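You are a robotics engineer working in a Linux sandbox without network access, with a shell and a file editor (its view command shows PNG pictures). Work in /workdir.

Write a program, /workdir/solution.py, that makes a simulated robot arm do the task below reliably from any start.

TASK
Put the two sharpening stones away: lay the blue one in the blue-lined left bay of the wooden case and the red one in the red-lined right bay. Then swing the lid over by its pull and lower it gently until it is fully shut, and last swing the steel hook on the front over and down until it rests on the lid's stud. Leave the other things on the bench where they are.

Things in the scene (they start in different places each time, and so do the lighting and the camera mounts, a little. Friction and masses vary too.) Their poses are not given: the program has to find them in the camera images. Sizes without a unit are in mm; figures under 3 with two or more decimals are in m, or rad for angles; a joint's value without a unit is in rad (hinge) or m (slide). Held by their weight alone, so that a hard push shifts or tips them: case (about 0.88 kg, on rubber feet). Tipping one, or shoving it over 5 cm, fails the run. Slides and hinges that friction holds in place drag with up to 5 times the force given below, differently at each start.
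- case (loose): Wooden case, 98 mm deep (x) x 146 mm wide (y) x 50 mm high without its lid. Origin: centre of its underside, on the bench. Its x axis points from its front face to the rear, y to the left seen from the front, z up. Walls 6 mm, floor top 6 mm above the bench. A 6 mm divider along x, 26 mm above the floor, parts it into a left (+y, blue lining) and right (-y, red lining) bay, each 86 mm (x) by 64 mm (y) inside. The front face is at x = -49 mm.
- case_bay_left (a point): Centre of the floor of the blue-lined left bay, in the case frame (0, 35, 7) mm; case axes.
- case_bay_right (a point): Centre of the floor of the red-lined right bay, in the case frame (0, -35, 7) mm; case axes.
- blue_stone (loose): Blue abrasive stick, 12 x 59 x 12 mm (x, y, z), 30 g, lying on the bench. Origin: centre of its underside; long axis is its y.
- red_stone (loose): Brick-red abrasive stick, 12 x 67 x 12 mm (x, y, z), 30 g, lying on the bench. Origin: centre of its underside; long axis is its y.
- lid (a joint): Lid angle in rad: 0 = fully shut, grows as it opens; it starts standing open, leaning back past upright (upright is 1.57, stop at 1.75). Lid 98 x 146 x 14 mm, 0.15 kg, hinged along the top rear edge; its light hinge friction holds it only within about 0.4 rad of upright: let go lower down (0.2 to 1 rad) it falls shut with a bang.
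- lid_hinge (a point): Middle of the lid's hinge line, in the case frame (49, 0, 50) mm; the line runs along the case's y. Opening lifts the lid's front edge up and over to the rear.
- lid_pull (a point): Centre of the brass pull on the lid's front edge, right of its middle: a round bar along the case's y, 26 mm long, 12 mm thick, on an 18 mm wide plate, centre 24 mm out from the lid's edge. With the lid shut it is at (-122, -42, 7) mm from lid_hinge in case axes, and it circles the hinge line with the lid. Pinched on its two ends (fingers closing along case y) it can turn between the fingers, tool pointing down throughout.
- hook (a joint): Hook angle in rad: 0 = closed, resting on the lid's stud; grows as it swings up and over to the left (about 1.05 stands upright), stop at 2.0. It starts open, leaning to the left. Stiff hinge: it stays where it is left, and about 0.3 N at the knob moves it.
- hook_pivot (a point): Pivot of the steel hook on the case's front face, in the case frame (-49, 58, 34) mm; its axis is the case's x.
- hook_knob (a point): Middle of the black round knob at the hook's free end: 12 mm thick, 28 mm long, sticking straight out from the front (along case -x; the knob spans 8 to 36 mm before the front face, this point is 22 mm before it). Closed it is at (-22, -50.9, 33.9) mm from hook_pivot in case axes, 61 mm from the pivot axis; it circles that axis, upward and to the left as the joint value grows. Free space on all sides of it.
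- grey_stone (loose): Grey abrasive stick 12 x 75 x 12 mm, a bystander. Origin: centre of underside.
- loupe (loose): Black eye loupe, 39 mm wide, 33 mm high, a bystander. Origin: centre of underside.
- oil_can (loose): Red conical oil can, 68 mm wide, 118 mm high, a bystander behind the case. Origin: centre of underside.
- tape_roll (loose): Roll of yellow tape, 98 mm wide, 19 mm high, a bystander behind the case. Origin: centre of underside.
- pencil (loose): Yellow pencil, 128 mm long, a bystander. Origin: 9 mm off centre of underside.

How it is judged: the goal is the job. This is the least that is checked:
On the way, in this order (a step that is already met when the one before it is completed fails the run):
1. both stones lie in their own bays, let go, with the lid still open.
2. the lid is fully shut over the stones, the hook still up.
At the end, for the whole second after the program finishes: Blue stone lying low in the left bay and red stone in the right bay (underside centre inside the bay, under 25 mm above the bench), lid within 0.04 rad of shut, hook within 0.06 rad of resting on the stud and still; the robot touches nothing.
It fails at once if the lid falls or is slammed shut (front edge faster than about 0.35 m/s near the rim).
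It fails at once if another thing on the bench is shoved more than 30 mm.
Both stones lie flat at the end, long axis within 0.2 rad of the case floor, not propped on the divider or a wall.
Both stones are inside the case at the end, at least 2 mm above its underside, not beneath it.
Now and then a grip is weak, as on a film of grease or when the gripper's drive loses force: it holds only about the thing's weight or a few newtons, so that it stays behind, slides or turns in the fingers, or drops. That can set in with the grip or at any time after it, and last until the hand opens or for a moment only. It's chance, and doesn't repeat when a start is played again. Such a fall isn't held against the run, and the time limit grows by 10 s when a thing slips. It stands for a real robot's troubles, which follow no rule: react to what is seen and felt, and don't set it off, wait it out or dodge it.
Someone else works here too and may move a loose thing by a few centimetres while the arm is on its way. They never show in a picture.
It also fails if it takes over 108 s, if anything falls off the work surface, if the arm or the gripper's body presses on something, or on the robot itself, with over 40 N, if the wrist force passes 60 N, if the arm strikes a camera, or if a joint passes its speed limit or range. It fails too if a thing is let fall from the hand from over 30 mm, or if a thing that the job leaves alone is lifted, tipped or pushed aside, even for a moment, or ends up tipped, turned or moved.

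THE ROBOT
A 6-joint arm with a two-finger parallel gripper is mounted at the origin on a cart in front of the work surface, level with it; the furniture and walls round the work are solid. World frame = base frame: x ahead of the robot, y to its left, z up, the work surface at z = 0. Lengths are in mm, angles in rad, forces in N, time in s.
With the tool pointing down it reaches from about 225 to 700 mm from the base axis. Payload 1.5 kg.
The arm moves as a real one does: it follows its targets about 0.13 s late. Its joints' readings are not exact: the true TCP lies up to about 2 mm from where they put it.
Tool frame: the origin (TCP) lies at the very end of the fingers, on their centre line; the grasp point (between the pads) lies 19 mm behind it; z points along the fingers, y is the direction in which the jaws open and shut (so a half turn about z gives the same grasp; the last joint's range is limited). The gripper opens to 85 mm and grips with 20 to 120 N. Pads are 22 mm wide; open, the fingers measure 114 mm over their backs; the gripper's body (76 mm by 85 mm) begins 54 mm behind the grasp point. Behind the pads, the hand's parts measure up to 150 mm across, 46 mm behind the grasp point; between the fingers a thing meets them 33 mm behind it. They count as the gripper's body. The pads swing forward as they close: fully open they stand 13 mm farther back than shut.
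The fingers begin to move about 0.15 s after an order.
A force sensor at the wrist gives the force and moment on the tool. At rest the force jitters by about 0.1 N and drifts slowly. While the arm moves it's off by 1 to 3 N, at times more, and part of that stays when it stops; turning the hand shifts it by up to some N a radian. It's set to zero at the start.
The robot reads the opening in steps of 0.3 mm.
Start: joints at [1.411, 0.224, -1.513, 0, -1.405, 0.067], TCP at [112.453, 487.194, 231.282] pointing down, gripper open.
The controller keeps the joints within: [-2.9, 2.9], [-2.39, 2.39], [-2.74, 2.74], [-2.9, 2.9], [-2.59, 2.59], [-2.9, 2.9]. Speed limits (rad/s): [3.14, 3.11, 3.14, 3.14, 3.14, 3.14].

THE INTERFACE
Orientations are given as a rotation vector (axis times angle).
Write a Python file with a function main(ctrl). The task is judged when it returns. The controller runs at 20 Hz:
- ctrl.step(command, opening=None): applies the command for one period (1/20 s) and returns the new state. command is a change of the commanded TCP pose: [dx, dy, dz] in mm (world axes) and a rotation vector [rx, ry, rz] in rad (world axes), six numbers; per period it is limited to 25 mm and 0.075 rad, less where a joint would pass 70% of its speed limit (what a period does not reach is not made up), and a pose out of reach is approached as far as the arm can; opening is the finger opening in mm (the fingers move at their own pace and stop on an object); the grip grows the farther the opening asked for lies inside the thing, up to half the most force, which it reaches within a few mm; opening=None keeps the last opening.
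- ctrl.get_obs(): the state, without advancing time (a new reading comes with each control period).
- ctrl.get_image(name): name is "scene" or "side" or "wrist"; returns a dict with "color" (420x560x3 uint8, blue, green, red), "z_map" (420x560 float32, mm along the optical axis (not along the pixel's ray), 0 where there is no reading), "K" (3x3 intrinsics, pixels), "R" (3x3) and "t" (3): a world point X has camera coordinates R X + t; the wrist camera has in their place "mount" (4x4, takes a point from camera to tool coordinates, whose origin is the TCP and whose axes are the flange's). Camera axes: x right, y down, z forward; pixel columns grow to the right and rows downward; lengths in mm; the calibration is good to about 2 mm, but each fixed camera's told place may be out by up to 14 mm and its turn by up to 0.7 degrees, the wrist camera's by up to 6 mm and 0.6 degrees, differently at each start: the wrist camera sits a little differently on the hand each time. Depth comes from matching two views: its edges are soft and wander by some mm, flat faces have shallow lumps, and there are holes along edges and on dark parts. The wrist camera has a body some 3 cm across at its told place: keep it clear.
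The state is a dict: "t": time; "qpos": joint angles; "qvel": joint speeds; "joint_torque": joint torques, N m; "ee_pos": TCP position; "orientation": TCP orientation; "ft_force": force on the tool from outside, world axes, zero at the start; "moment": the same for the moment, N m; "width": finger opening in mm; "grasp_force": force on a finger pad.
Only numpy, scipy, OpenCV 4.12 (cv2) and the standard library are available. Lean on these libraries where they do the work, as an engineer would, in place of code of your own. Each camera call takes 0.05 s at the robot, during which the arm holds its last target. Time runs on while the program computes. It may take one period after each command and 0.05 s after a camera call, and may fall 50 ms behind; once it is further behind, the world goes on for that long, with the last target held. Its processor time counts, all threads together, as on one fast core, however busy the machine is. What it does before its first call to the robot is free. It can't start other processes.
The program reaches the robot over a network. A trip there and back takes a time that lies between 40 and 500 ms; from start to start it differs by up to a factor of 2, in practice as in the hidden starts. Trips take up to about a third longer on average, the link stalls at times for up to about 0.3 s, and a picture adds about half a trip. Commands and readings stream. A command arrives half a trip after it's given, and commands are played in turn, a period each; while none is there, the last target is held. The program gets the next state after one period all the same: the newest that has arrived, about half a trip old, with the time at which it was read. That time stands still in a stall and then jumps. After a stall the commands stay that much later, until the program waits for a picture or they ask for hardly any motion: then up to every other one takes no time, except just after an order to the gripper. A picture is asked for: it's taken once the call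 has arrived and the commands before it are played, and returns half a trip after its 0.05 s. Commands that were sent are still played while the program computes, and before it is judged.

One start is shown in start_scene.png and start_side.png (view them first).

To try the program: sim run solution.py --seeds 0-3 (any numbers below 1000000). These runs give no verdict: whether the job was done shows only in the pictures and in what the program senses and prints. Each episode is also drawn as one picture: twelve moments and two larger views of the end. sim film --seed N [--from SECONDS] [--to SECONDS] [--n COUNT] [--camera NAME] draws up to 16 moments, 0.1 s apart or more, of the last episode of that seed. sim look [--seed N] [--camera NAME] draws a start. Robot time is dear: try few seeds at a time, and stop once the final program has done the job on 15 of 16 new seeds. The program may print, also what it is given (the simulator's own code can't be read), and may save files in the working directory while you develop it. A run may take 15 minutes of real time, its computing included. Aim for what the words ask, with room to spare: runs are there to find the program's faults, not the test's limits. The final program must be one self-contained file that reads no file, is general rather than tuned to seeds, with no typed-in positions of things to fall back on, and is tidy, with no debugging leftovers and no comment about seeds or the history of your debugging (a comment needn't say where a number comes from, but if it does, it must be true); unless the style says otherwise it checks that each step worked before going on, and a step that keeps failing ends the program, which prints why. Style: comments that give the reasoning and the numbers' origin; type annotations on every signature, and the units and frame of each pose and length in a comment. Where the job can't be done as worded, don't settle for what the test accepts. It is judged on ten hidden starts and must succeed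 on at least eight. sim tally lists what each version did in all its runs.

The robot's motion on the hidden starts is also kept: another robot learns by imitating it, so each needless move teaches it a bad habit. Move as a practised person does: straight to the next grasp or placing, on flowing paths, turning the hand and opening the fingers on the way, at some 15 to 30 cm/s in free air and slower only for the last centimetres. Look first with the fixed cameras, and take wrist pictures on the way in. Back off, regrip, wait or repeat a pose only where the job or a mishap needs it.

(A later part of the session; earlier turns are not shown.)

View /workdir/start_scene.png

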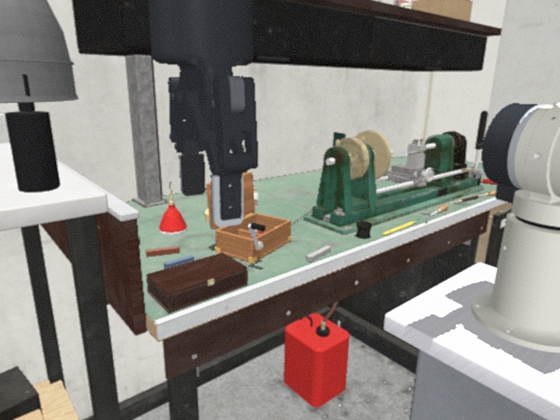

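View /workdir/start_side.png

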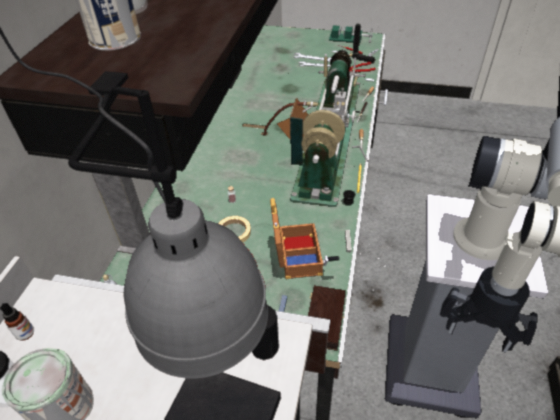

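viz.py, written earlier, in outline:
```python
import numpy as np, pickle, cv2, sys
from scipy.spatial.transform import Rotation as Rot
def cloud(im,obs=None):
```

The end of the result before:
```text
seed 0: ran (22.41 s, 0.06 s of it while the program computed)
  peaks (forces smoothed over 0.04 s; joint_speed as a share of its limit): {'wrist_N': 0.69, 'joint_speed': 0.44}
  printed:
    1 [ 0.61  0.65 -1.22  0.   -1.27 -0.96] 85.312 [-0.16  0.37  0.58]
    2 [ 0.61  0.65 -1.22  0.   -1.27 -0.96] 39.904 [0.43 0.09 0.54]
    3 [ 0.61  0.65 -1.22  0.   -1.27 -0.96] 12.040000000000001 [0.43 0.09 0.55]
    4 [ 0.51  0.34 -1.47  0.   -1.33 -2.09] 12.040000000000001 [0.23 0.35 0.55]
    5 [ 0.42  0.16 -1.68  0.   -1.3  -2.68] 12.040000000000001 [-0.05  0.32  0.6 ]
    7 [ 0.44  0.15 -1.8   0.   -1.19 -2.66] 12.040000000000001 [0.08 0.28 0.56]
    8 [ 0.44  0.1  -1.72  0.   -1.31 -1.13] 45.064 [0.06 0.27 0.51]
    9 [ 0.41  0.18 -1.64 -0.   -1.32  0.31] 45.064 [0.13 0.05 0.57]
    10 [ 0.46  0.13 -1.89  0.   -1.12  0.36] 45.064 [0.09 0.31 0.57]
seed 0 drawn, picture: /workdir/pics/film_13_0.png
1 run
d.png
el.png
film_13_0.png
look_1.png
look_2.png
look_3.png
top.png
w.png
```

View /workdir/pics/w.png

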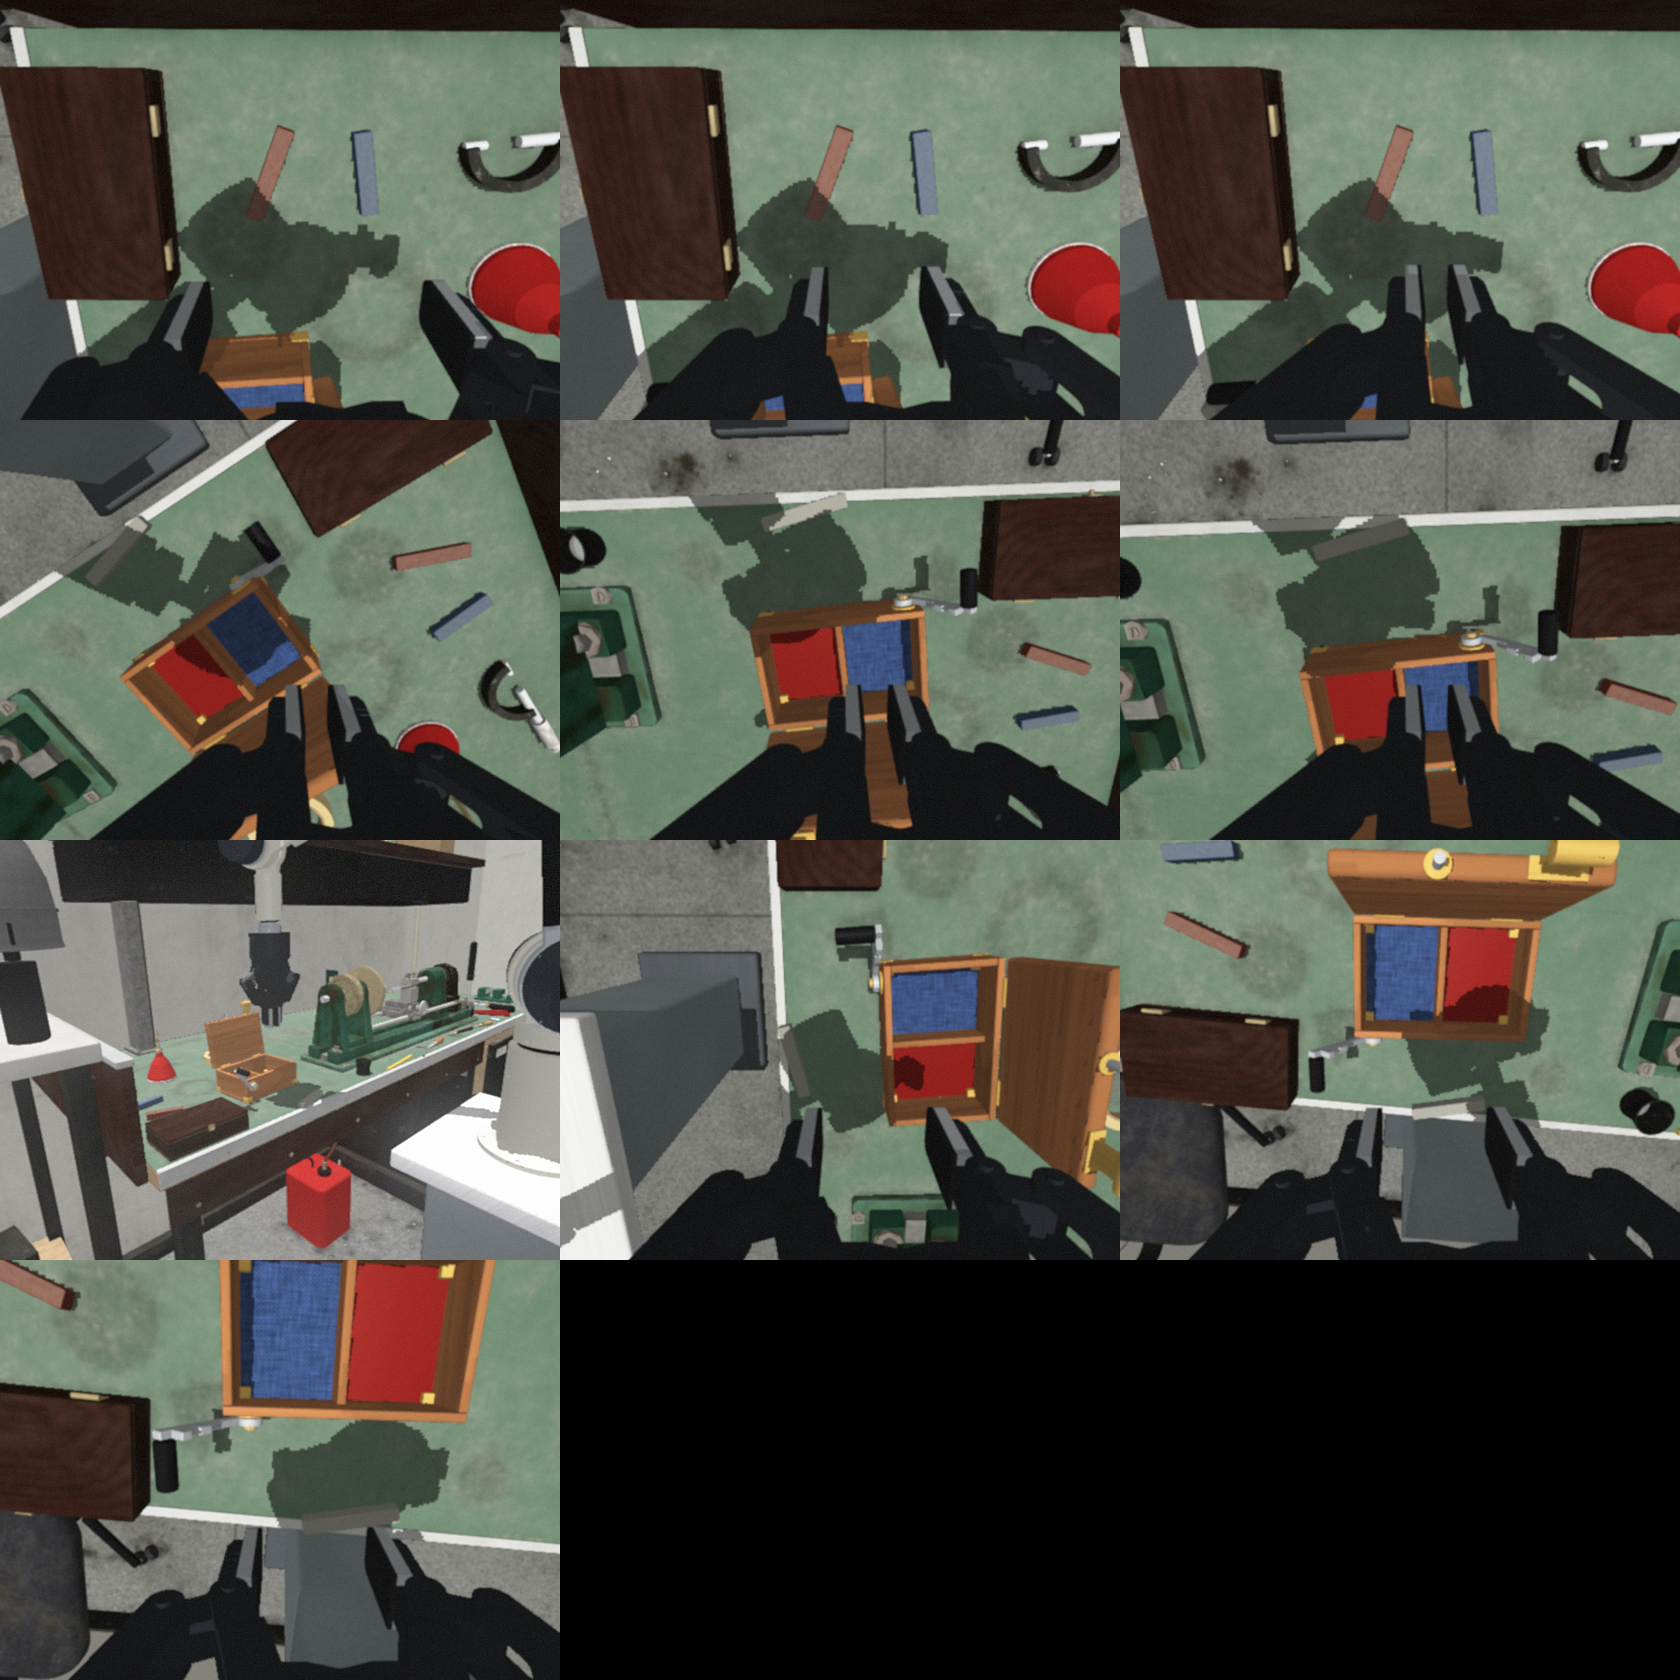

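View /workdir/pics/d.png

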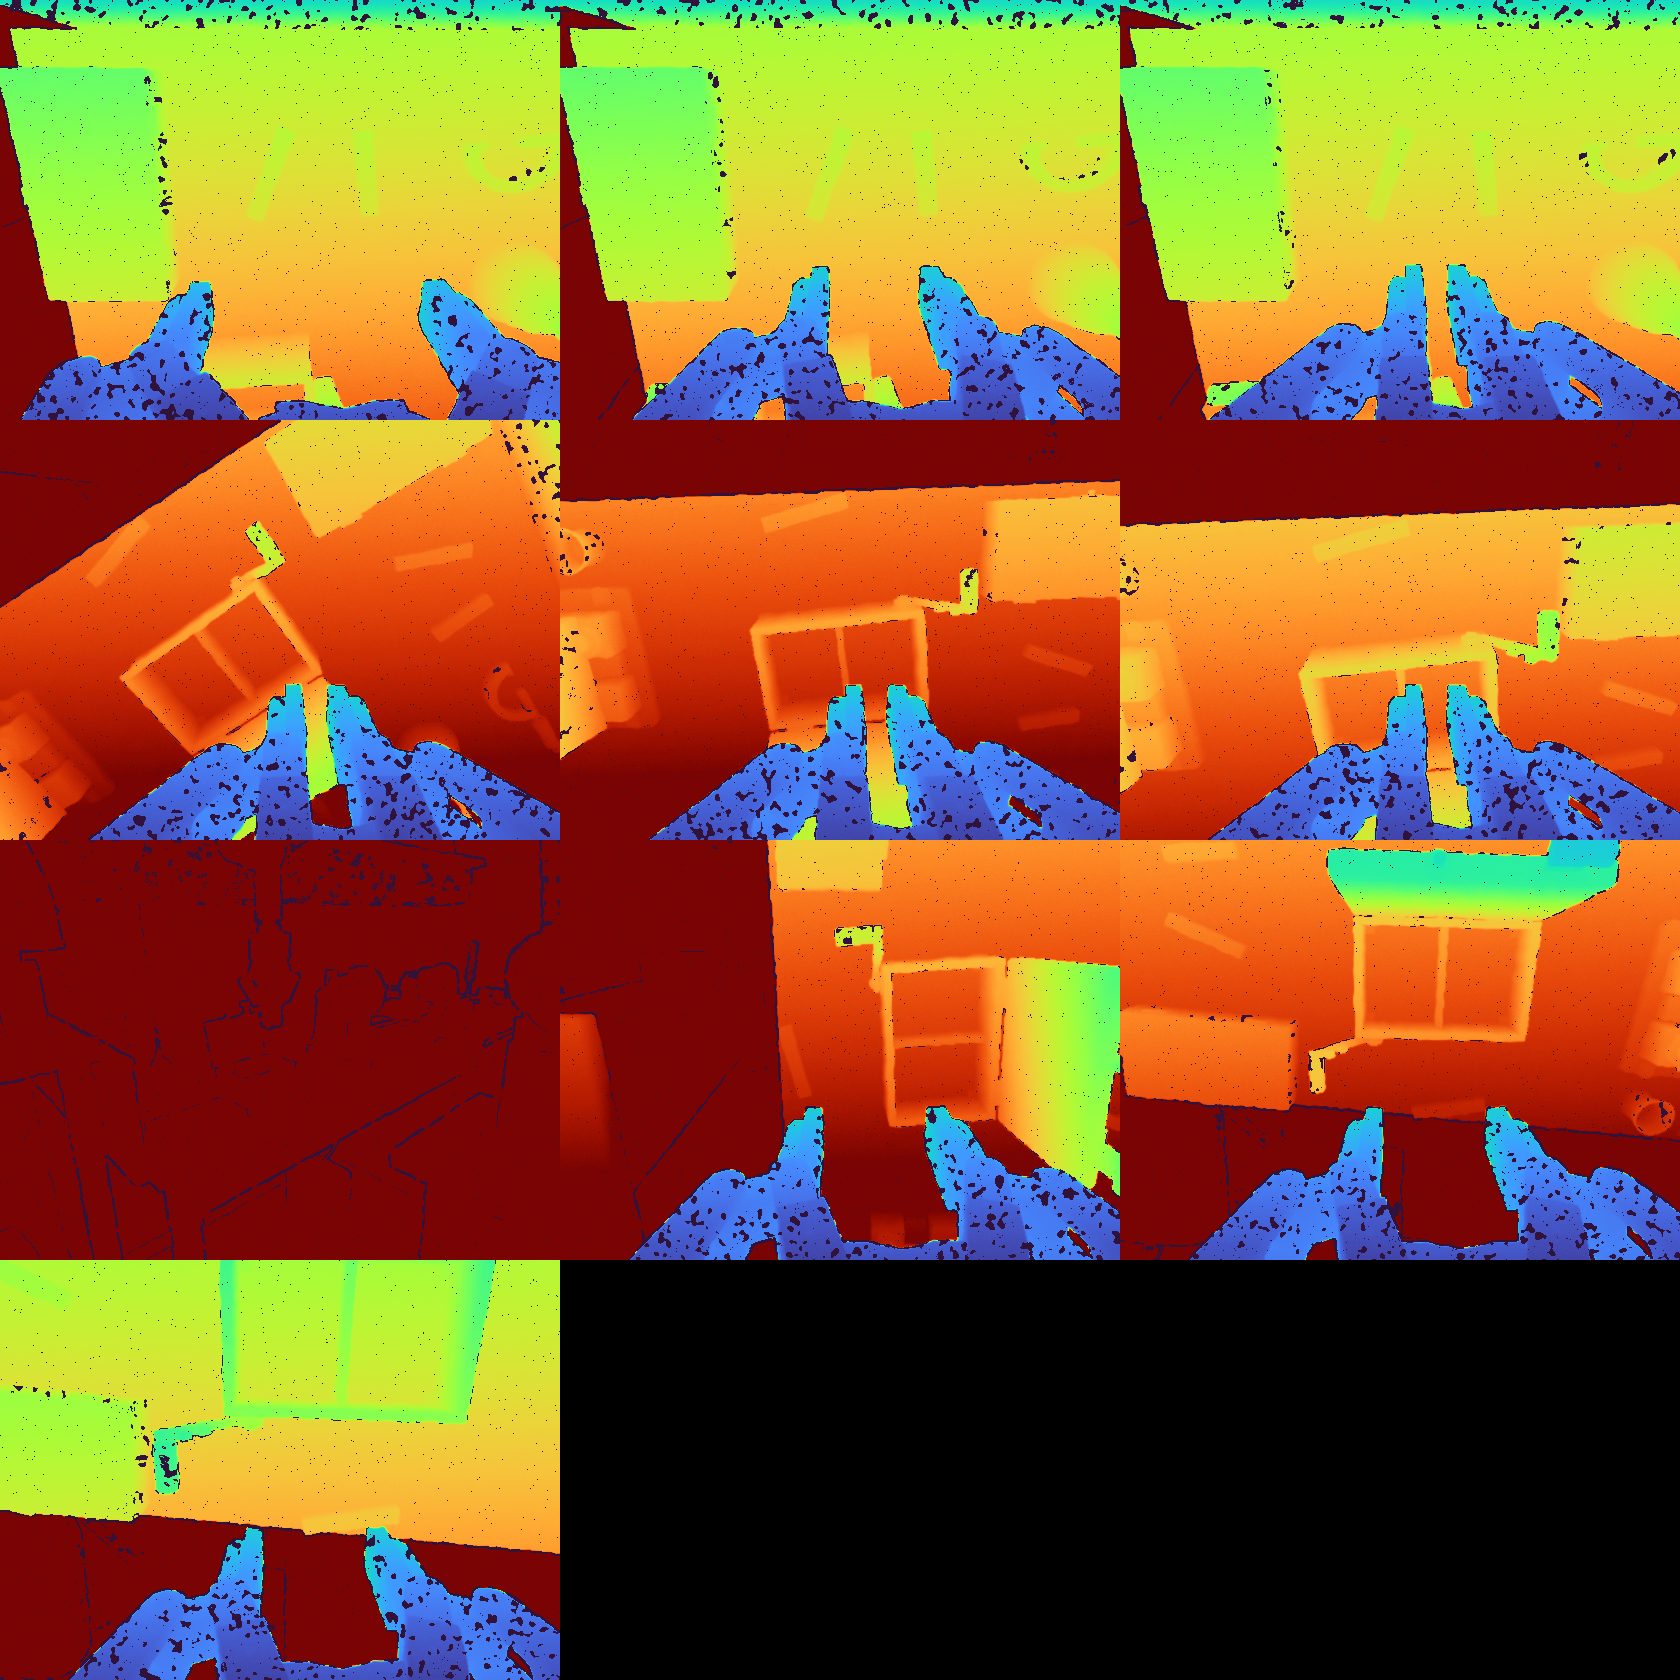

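```bash
cd /workdir; cat > m3.py <<'E'
from viz import *
import glob
log,pics=pickle.load(open('data/e12.pkl','rb'))
T=[]
for i in (0,3,4,7,8,9):
    n,im,o=pics[i];P=cloud(im,o);ok=(im['z_map']>0)&(P[...,2]<o['ee_pos'][2]-8)
    t=top(P,im['color'],ok,360,620,40,480,1.35,zmax=175,r=0);T.append(t[:,:t.shape[1]//2])
    c=im['color'].astype(int);g=ok&(c[...,1]>c[...,2]+8)&(c[...,1]>c[...,0]+8)&(abs(P[...,2])<12)
    A=np.c_[P[g][:,:2]-o['ee_pos'][:2],np.ones(g.sum())];w=np.linalg.lstsq(A,P[g][:,2],rcond=None)[0];r=P[g][:,2]-A@w
    print(i,w.round(4),np.median(abs(r))*1.48)
    if i==0:
        m=ok&(P[...,2]>10)&(P[...,1]>420)&(P[...,0]>450);print('wall',np.percentile(P[m][:,1],[5,50,95]),P[m][:,2].max())
cv2.imwrite('pics/top.png',np.vstack([np.hstack(T[:3]),np.hstack(T[3:])]))
# fingers
out=[]
for i in (0,1,2):
    im=pics[i][1];P=cloud(im,{'orientation':np.zeros(3),'ee_pos':np.zeros(3)});m=(im['z_map']>0)&(im['z_map']<200)&(P[...,2]<15)&(P[...,0]<50)
    img=np.full((440,900,3),255,np.uint8)
    for q in P[m]:
        cv2.circle(img,(int(320+q[1]*4),int(400+q[2]*4)),0,(0,0,0));cv2.circle(img,(int(760+q[0]*4),int(400+q[2]*4)),0,(0,0,0))
    for k in range(-80,81,10):
        cv2.line(img,(320+k*4,0),(320+k*4,440),(0,0,255) if k==0 else (255,200,150));cv2.line(img,(0,400+k*4),(900,400+k*4),(0,0,255) if k==0 else (255,200,150))
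    for k in range(-20,31,10):cv2.line(img,(760+k*4,0),(760+k*4,440),(0,0,255) if k==0 else (255,200,150))
    out.append(img)
cv2.imwrite('pics/d.png',np.vstack(out))
t=np.array([l[0]['t'] for l in log]);p=np.array([l[0]['ee_pos'] for l in log]);c=np.array([l[1] for l in log])
for k in list(range(0,10))+list(range(22,28))+list(range(46,100)):print(k,t[k].round(2),(p[k]-c[k]).round(1),log[k][0]['ft_force'].round(1),round(log[k][0]['width'],1),log[k][3])
E
python3 m3.py
```

View /workdir/pics/top.png

View /workdir/pics/d.png

View /workdir/pics/film_13_0.png

```text
0 [-0.0098 -0.0066  1.4948] 0.6844019967615775
wall [444.60744545 445.33903004 445.9810509 ] 79.09608816344928
3 [-0.0037 -0.0118  1.5477] 0.7501359853836846
4 [ 3.0000e-04 -1.0800e-02  1.5493e+00] 0.7388829896330225
7 [-0.0098 -0.0072  1.6209] 0.8075265086404844
8 [-0.005   0.0019  1.6925] 1.0290823870297037
9 [-0.006   0.0049  1.6247] 0.6961303966626071
0 0.0 [-0.  0.  0.] [0. 0. 0.] 85.3 None
1 0.0 [-0.2  0.2  0. ] [0. 0. 0.] 85.3 None
2 0.04 [-0.8  0.5  0. ] [ 0.2 -0.1  0. ] 85.3 None
3 0.11 [-1.8  1.3  0. ] [-0.1  0.1  0. ] 85.3 None
4 0.15 [-3.3  2.4  0. ] [-0.   0.1 -0. ] 85.3 None
5 0.2 [-5.6  4.   0. ] [-0.2 -0.  -0.2] 85.3 None
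6 0.24 [-8.6  6.1  0.1] [-0. -0.  0.] 85.3 None
7 0.27 [-12.4   8.8   0.1] [-0.  -0.1 -0. ] 85.3 None
8 0.35 [-17.1  12.1   0.2] [0.1 0.5 0.2] 85.3 None
9 0.41 [-22.1  15.8   0.4] [-0.8  0.1  0.1] 85.3 None
22 1.06 [-89.4  47.7  15.8] [-0.6  1.1  0.1] 85.3 None
23 1.09 [-96.5  49.7  18.5] [-0.7  0.3  0.2] 85.3 None
24 1.14 [-99.3  48.9  21. ] [-0.1  0.9  0.3] 85.3 None
25 1.19 [-101.5   47.7   23.5] [-0.   0.  -0.5] 85.3 None
26 1.26 [-98.6  43.7  26.5] [-1.1  0.1 -0.3] 85.3 None
27 1.32 [-97.   40.6  29.9] [-1.8  0.1  0.3] 85.3 None
46 2.26 [-32.5  -0.7  19.9] [0.5 0.5 0.6] 85.3 None
47 2.28 [-30.4  -1.   18.8] [0.6 0.8 0.3] 85.3 None
48 2.33 [-24.9  -1.3  15.8] [0.3 1.3 0. ] 85.3 None
49 2.41 [-17.4  -1.6  11.5] [ 0.4 -0.  -0.4] 85.3 None
50 2.44 [-14.4  -1.5   9.8] [-0.2  0.7 -0.8] 85.3 None
51 2.5 [-9.8 -1.1  7.1] [-0.4 -0.  -0.3] 85.3 None
52 2.56 [-6.2 -0.8  4.8] [-0.1  0.1  0.2] 85.3 None
53 2.62 [-3.7 -0.5  3. ] [-0.2  0.  -0.3] 85.3 None
54 2.65 [-2.7 -0.4  2.2] [ 0.1  0.1 -0.2] 85.3 None
55 2.7 [-1.6 -0.2  1.4] [-0.2  0.4 -0.5] 85.3 None
56 2.76 [-0.9 -0.1  1. ] [-0.1  0.4 -0.4] 85.3 None
57 2.8 [-0.7  0.   0.9] [-0.1  0.1 -0.3] 85.3 None
58 2.86 [-0.4  0.2  0.9] [-0.4  0.1  0.1] 85.3 None
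59 2.88 [-0.4  0.2  0.9] [-0.4 -0.1 -0. ] 85.3 None
60 2.97 [-0.3  0.3  0.9] [-0.4  0.2  0.2] 85.3 None
61 3.01 [-0.2  0.3  0.9] [-0.4 -0.   0.1] 85.3 None
62 3.42 [-0.2  0.4  0.6] [-0.2  0.1 -0.1] 85.3 40
63 3.47 [-0.1  0.4  0.6] [-0.5  0.2 -0.2] 85.3 40
64 3.52 [-0.1  0.4  0.6] [-0.6 -0.1 -0.1] 85.3 40
65 3.57 [0.1 0.5 0.6] [-0.3 -0.1  0. ] 85.3 40
66 3.62 [0.1 0.6 0.6] [-0.4  0.2 -0.1] 85.3 40
67 3.67 [0.1 0.6 0.6] [-0.3  0.1 -0.1] 85.3 40
68 3.69 [0.1 0.5 0.5] [-0.5  0.2 -0.1] 85.3 40
69 3.74 [0.3 0.4 0.6] [-0.5 -0.1 -0.1] 81.9 40
70 3.82 [0.4 0.2 0.5] [-0.5 -0.  -0.1] 70.9 40
71 3.87 [0.4 0.1 0.5] [-0.4  0.  -0.2] 65.0 40
72 3.92 [0.4 0.1 0.5] [-0.4  0.1 -0.3] 57.8 40
73 3.96 [0.4 0.1 0.5] [-0.3 -0.   0. ] 51.6 40
74 4.01 [0.4 0.1 0.6] [-0.3  0.2 -0.1] 44.0 40
75 4.06 [0.4 0.1 0.6] [-0.4  0.1  0. ] 40.2 40
76 4.09 [0.4 0.1 0.6] [-0.4  0.2 -0.1] 39.9 40
77 4.18 [0.4 0.1 0.5] [-0.4  0.1  0. ] 39.9 40
78 4.22 [0.4 0.1 0.5] [-0.2  0.2  0.1] 39.9 40
79 4.27 [0.4 0.1 0.5] [-0.4  0.1 -0.1] 39.9 40
80 4.32 [0.4 0.1 0.6] [-0.4  0.3 -0. ] 39.9 40
81 4.37 [0.4 0.1 0.5] [-0.3  0.2 -0.1] 39.9 40
82 4.78 [0.4 0.1 0.5] [-0.5 -0.  -0. ] 39.9 12
83 4.81 [0.4 0.1 0.6] [-0.5 -0.  -0.1] 39.9 12
84 4.85 [0.4 0.1 0.6] [-0.3 -0.1 -0.1] 39.9 12
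85 4.92 [0.4 0.1 0.5] [-0.2  0.2  0.1] 39.9 12
86 4.96 [0.4 0.1 0.5] [-0.4  0.1 -0.1] 39.9 12
87 5.01 [0.4 0.1 0.5] [-0.3  0.  -0.1] 39.9 12
88 5.07 [0.4 0.1 0.6] [-0.4  0.  -0.1] 38.5 12
89 5.12 [0.4 0.1 0.5] [-0.4  0.1 -0.1] 31.6 12
90 5.18 [0.4 0.1 0.6] [-0.5 -0.  -0.1] 23.0 12
91 5.22 [0.4 0.1 0.6] [-0.4  0.2 -0.2] 15.5 12
92 5.26 [0.4 0.1 0.5] [-0.4  0.  -0. ] 12.4 12
93 5.32 [0.4 0.1 0.5] [-0.5  0.  -0. ] 12.0 12
94 5.37 [0.4 0.1 0.5] [-0.1  0.1  0. ] 12.0 12
95 5.42 [0.4 0.1 0.5] [-0.3  0.1 -0.1] 12.0 12
96 5.47 [0.4 0.1 0.6] [-0.4  0.1 -0. ] 12.0 12
97 5.52 [0.4 0.1 0.5] [-0.4 -0.1 -0.1] 12.0 12
98 5.57 [0.4 0.1 0.5] [-0.4 -0.  -0. ] 12.0 12
99 5.62 [0.4 0.1 0.5] [-0.4  0.1  0.2] 12.0 12
```

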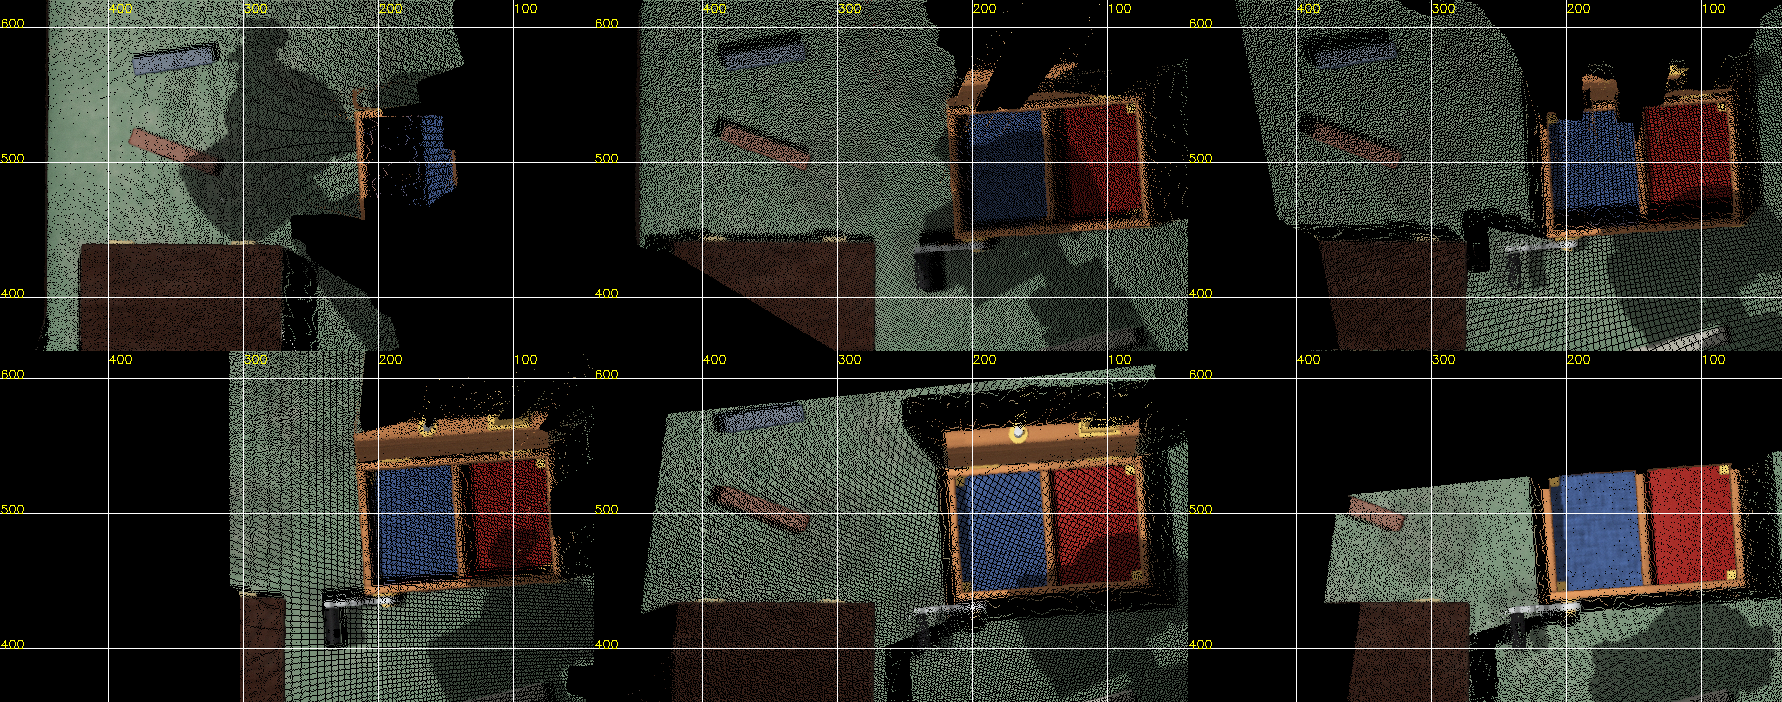

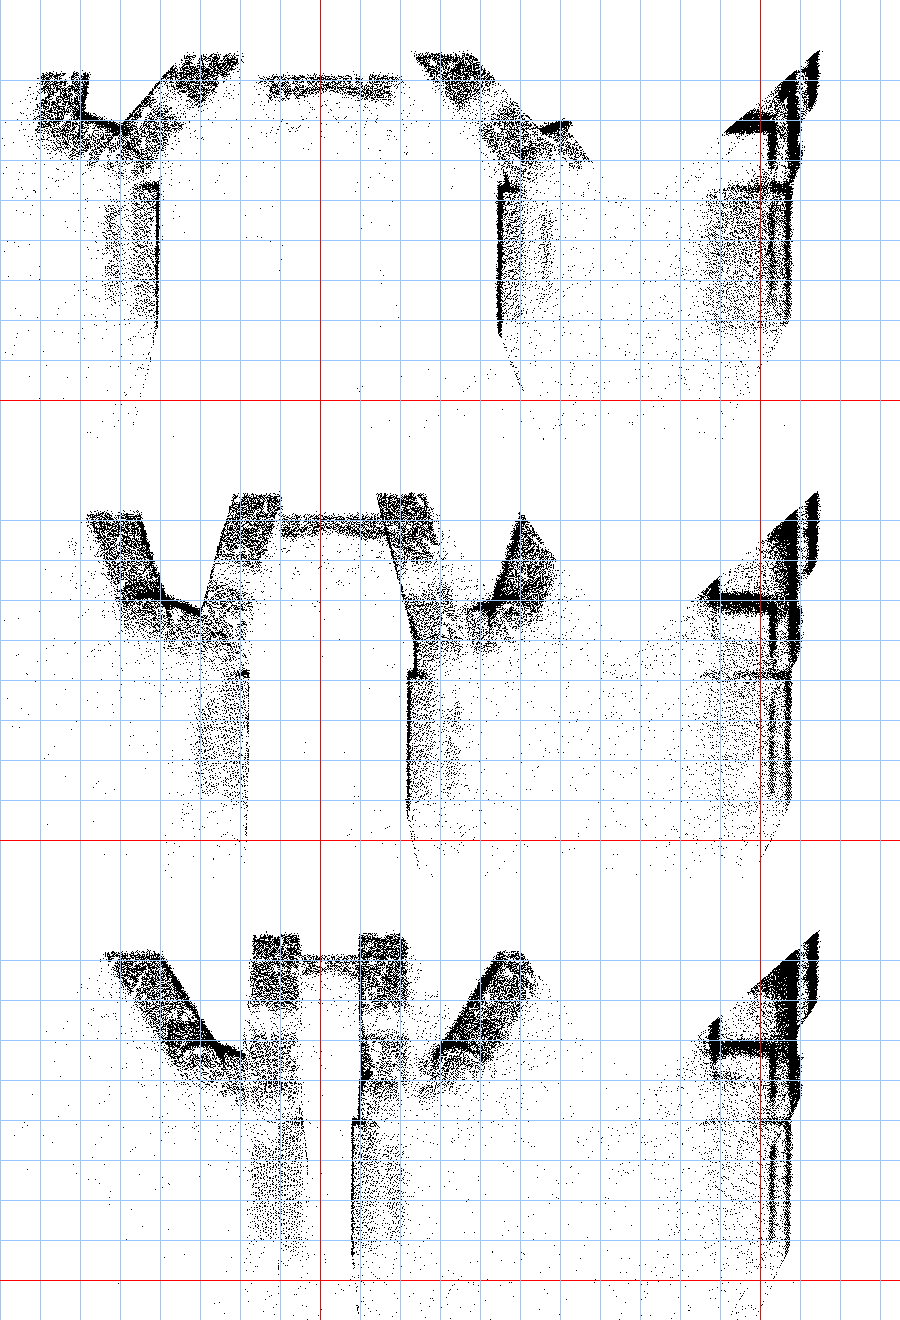

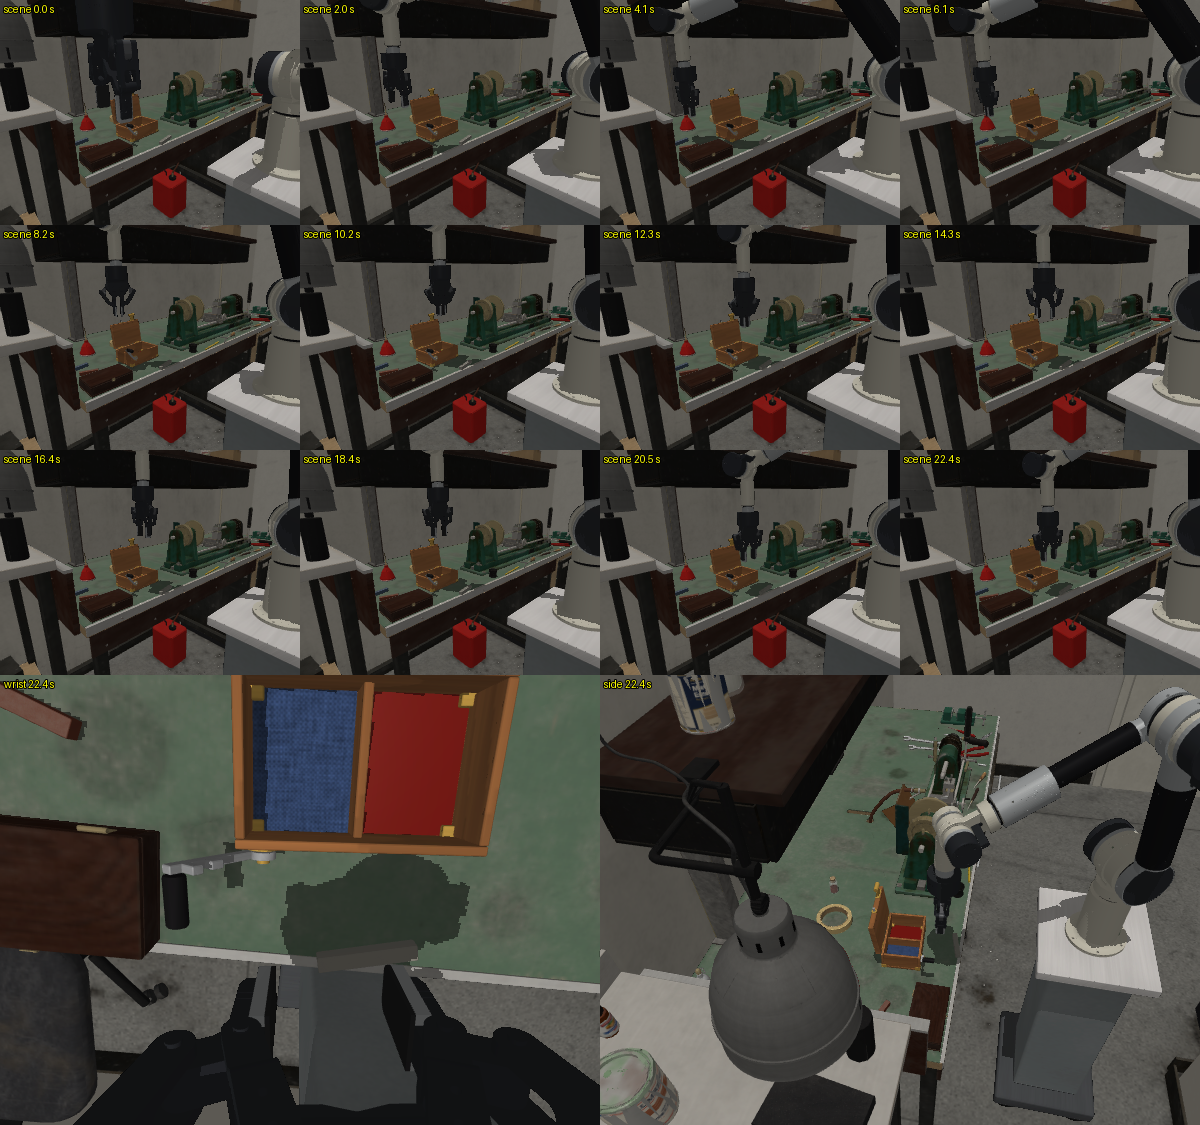

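```bash
cd /workdir; cat > m4.py <<'E'
from viz import *
import glob
log,pics=pickle.load(open('data/e12.pkl','rb'))
def st(i,name,x0,y0,x1,y1):
    h=cv2.cvtColor(cv2.GaussianBlur(pics[i][1]['color'],(3,3),0),cv2.COLOR_BGR2HSV)[y0:y1,x0:x1].reshape(-1,3).astype(int);h[:,0]=(h[:,0]+30)%180-30
    print(name,np.percentile(h,[3,50,97],axis=0).T.astype(int).tolist())
st(0,'red',272,150,280,165);st(0,'redshadow',253,203,262,212);st(0,'blue',360,150,370,200);st(0,'box',50,100,130,280);st(0,'bench',200,50,400,110);st(0,'benchsh',230,230,330,290);st(0,'can',490,270,520,310)
st(9,'bluel',260,30,330,130);st(9,'bluelsh',242,30,250,110);st(9,'redl',360,30,430,120);st(9,'rim',260,151,440,154);st(9,'inner',455,30,470,90);st(9,'knob',160,190,172,220);st(9,'finger',150,360,240,400);st(9,'pad',248,280,254,310)
st(8,'lidin',260,48,420,70);st(8,'lidedge',220,16,290,32);st(8,'pull',440,2,480,18);st(8,'redsh',340,160,380,178)
for f in sorted(glob.glob('data/g*'))+[0,1,2,7,8,9]:
    im=pickle.load(open(f,'rb'))['wrist'] if isinstance(f,str) else pics[f][1]
    w=85.3 if isinstance(f,str) else pics[f][2]['width']
    P=cloud(im,{'orientation':np.zeros(3),'ee_pos':np.zeros(3)})[(im['z_map']>0)&(im['z_map']<200)]
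    def mode(v):
        h,e=np.histogram(v,np.arange(v.min()-2,v.max()+2,.2));from scipy.ndimage import gaussian_filter1d as g
        return e[g(h*1.,2).argmax()]+.1
    back=13*(w/85)**2.2
    p=P[(P[:,2]>-28-back)&(P[:,2]<-10-back)&(abs(abs(P[:,1])-w/2-4)<14)&(abs(P[:,0])<22)]
    yl=mode(p[p[:,1]<0,1]);yr=mode(p[p[:,1]>0,1]);c=(yl+yr)/2
    q=p[(abs(p[:,1]-c)>w/2+1.5)&(abs(p[:,1]-c)<w/2+5)]
    xl=np.median(q[q[:,1]<0,0]);xr=np.median(q[q[:,1]>0,0])
    s=P[(abs(P[:,1]-c)>w/2+1)&(abs(P[:,1]-c)<w/2+3.5)&(P[:,0]<xl-2)&(P[:,0]>xl-14)&(abs(P[:,2]+37.5+back)<10)]
    print(f,'w %.1f gap %.1f y %.1f x %.1f %.1f'%(w,yr-yl,c,xl,xr),'z %.1f'%mode(s[:,2]) if len(s) else '',len(s))
cv2.imwrite('pics/w.png',np.vstack([cv2.resize(pics[0][1]['color'][250:,100:520],None,fx=3.5,fy=3.5,interpolation=cv2.INTER_CUBIC),cv2.resize(pics[8][1]['color'][:260,140:560],None,fx=3.5,fy=3.5,interpolation=cv2.INTER_CUBIC)]))
E
python3 m4.py
```

View /workdir/pics/w.png

```text
red [[7, 8, 9], [91, 95, 99], [149, 150, 152]]
redshadow [[6, 8, 9], [86, 91, 101], [69, 71, 72]]
blue [[106, 107, 108], [40, 45, 51], [131, 141, 144]]
box [[6, 8, 9], [118, 135, 149], [47, 53, 62]]
bench [[54, 59, 61], [36, 40, 45], [139, 145, 152]]
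benchsh [[49, 56, 63], [29, 37, 44], [58, 65, 71]]
can [[0, 1, 1], [207, 210, 213], [128, 145, 155]]
bluel [[110, 110, 111], [131, 133, 136], [128, 142, 156]]
bluelsh [[109, 110, 111], [122, 129, 135], [59, 66, 74]]
redl [[1, 1, 1], [189, 195, 201], [160, 165, 172]]
rim [[12, 13, 14], [144, 148, 153], [112, 199, 226]]
inner [[12, 12, 13], [145, 150, 154], [90, 98, 109]]
knob [[-30, 120, 140], [8, 16, 27], [22, 30, 33]]
finger [[90, 108, 120], [20, 36, 49], [23, 26, 50]]
pad [[83, 96, 105], [7, 10, 13], [50, 102, 103]]
lidin [[12, 12, 13], [146, 149, 154], [85, 90, 100]]
lidedge [[13, 13, 13], [147, 149, 151], [187, 201, 204]]
pull [[21, 22, 23], [136, 139, 147], [217, 236, 240]]
redsh [[0, 1, 2], [190, 196, 203], [73, 74, 76]]
data/g00_809.pkl w 85.3 gap 85.6 y 2.1 x 6.9 7.1 z -53.0 311
data/g01_938.pkl w 85.3 gap 85.3 y 0.8 x 6.0 5.7 z -51.2 279
data/g02_936.pkl w 85.3 gap 85.4 y 0.4 x 10.7 10.6 z -53.8 290
data/g03_935.pkl w 85.3 gap 85.5 y -4.0 x 7.8 8.0 z -52.5 261
data/g04_937.pkl w 85.3 gap 85.3 y 0.1 x 11.0 11.6 z -46.7 135
data/g05_968.pkl w 85.3 gap 85.3 y 1.6 x 14.6 14.1 z -49.0 187
data/g06_971.pkl w 85.3 gap 85.7 y 1.9 x 10.0 10.3 z -55.7 290
data/g07_974.pkl w 85.3 gap 85.9 y -1.6 x 9.8 10.3 z -52.6 251
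data/g08_977.pkl w 85.3 gap 85.6 y -2.1 x 8.8 8.5 z -52.9 264
data/g09_1003.pkl w 85.3 gap 85.5 y -3.6 x 6.5 6.7 z -48.5 235
data/g10_1006.pkl w 85.3 gap 85.4 y 1.5 x 5.6 5.4 z -49.9 214
data/g11_1000.pkl w 85.3 gap 85.4 y 2.5 x 10.2 10.4 z -53.2 288
0 w 85.3 gap 85.7 y 2.0 x 6.8 7.2 z -53.0 312
1 w 39.9 gap 40.1 y 2.0 x 6.9 7.1 z -41.4 410
2 w 12.0 gap 14.1 y 1.1 x 7.0 6.9 z -39.8 357
7 w 45.1 gap 45.2 y 2.0 x 6.8 7.0 z -42.2 377
8 w 45.1 gap 45.3 y 2.0 x 6.8 6.9 z -42.0 387
9 w 45.1 gap 45.3 y 2.0 x 6.9 7.0 z -41.9 386
```

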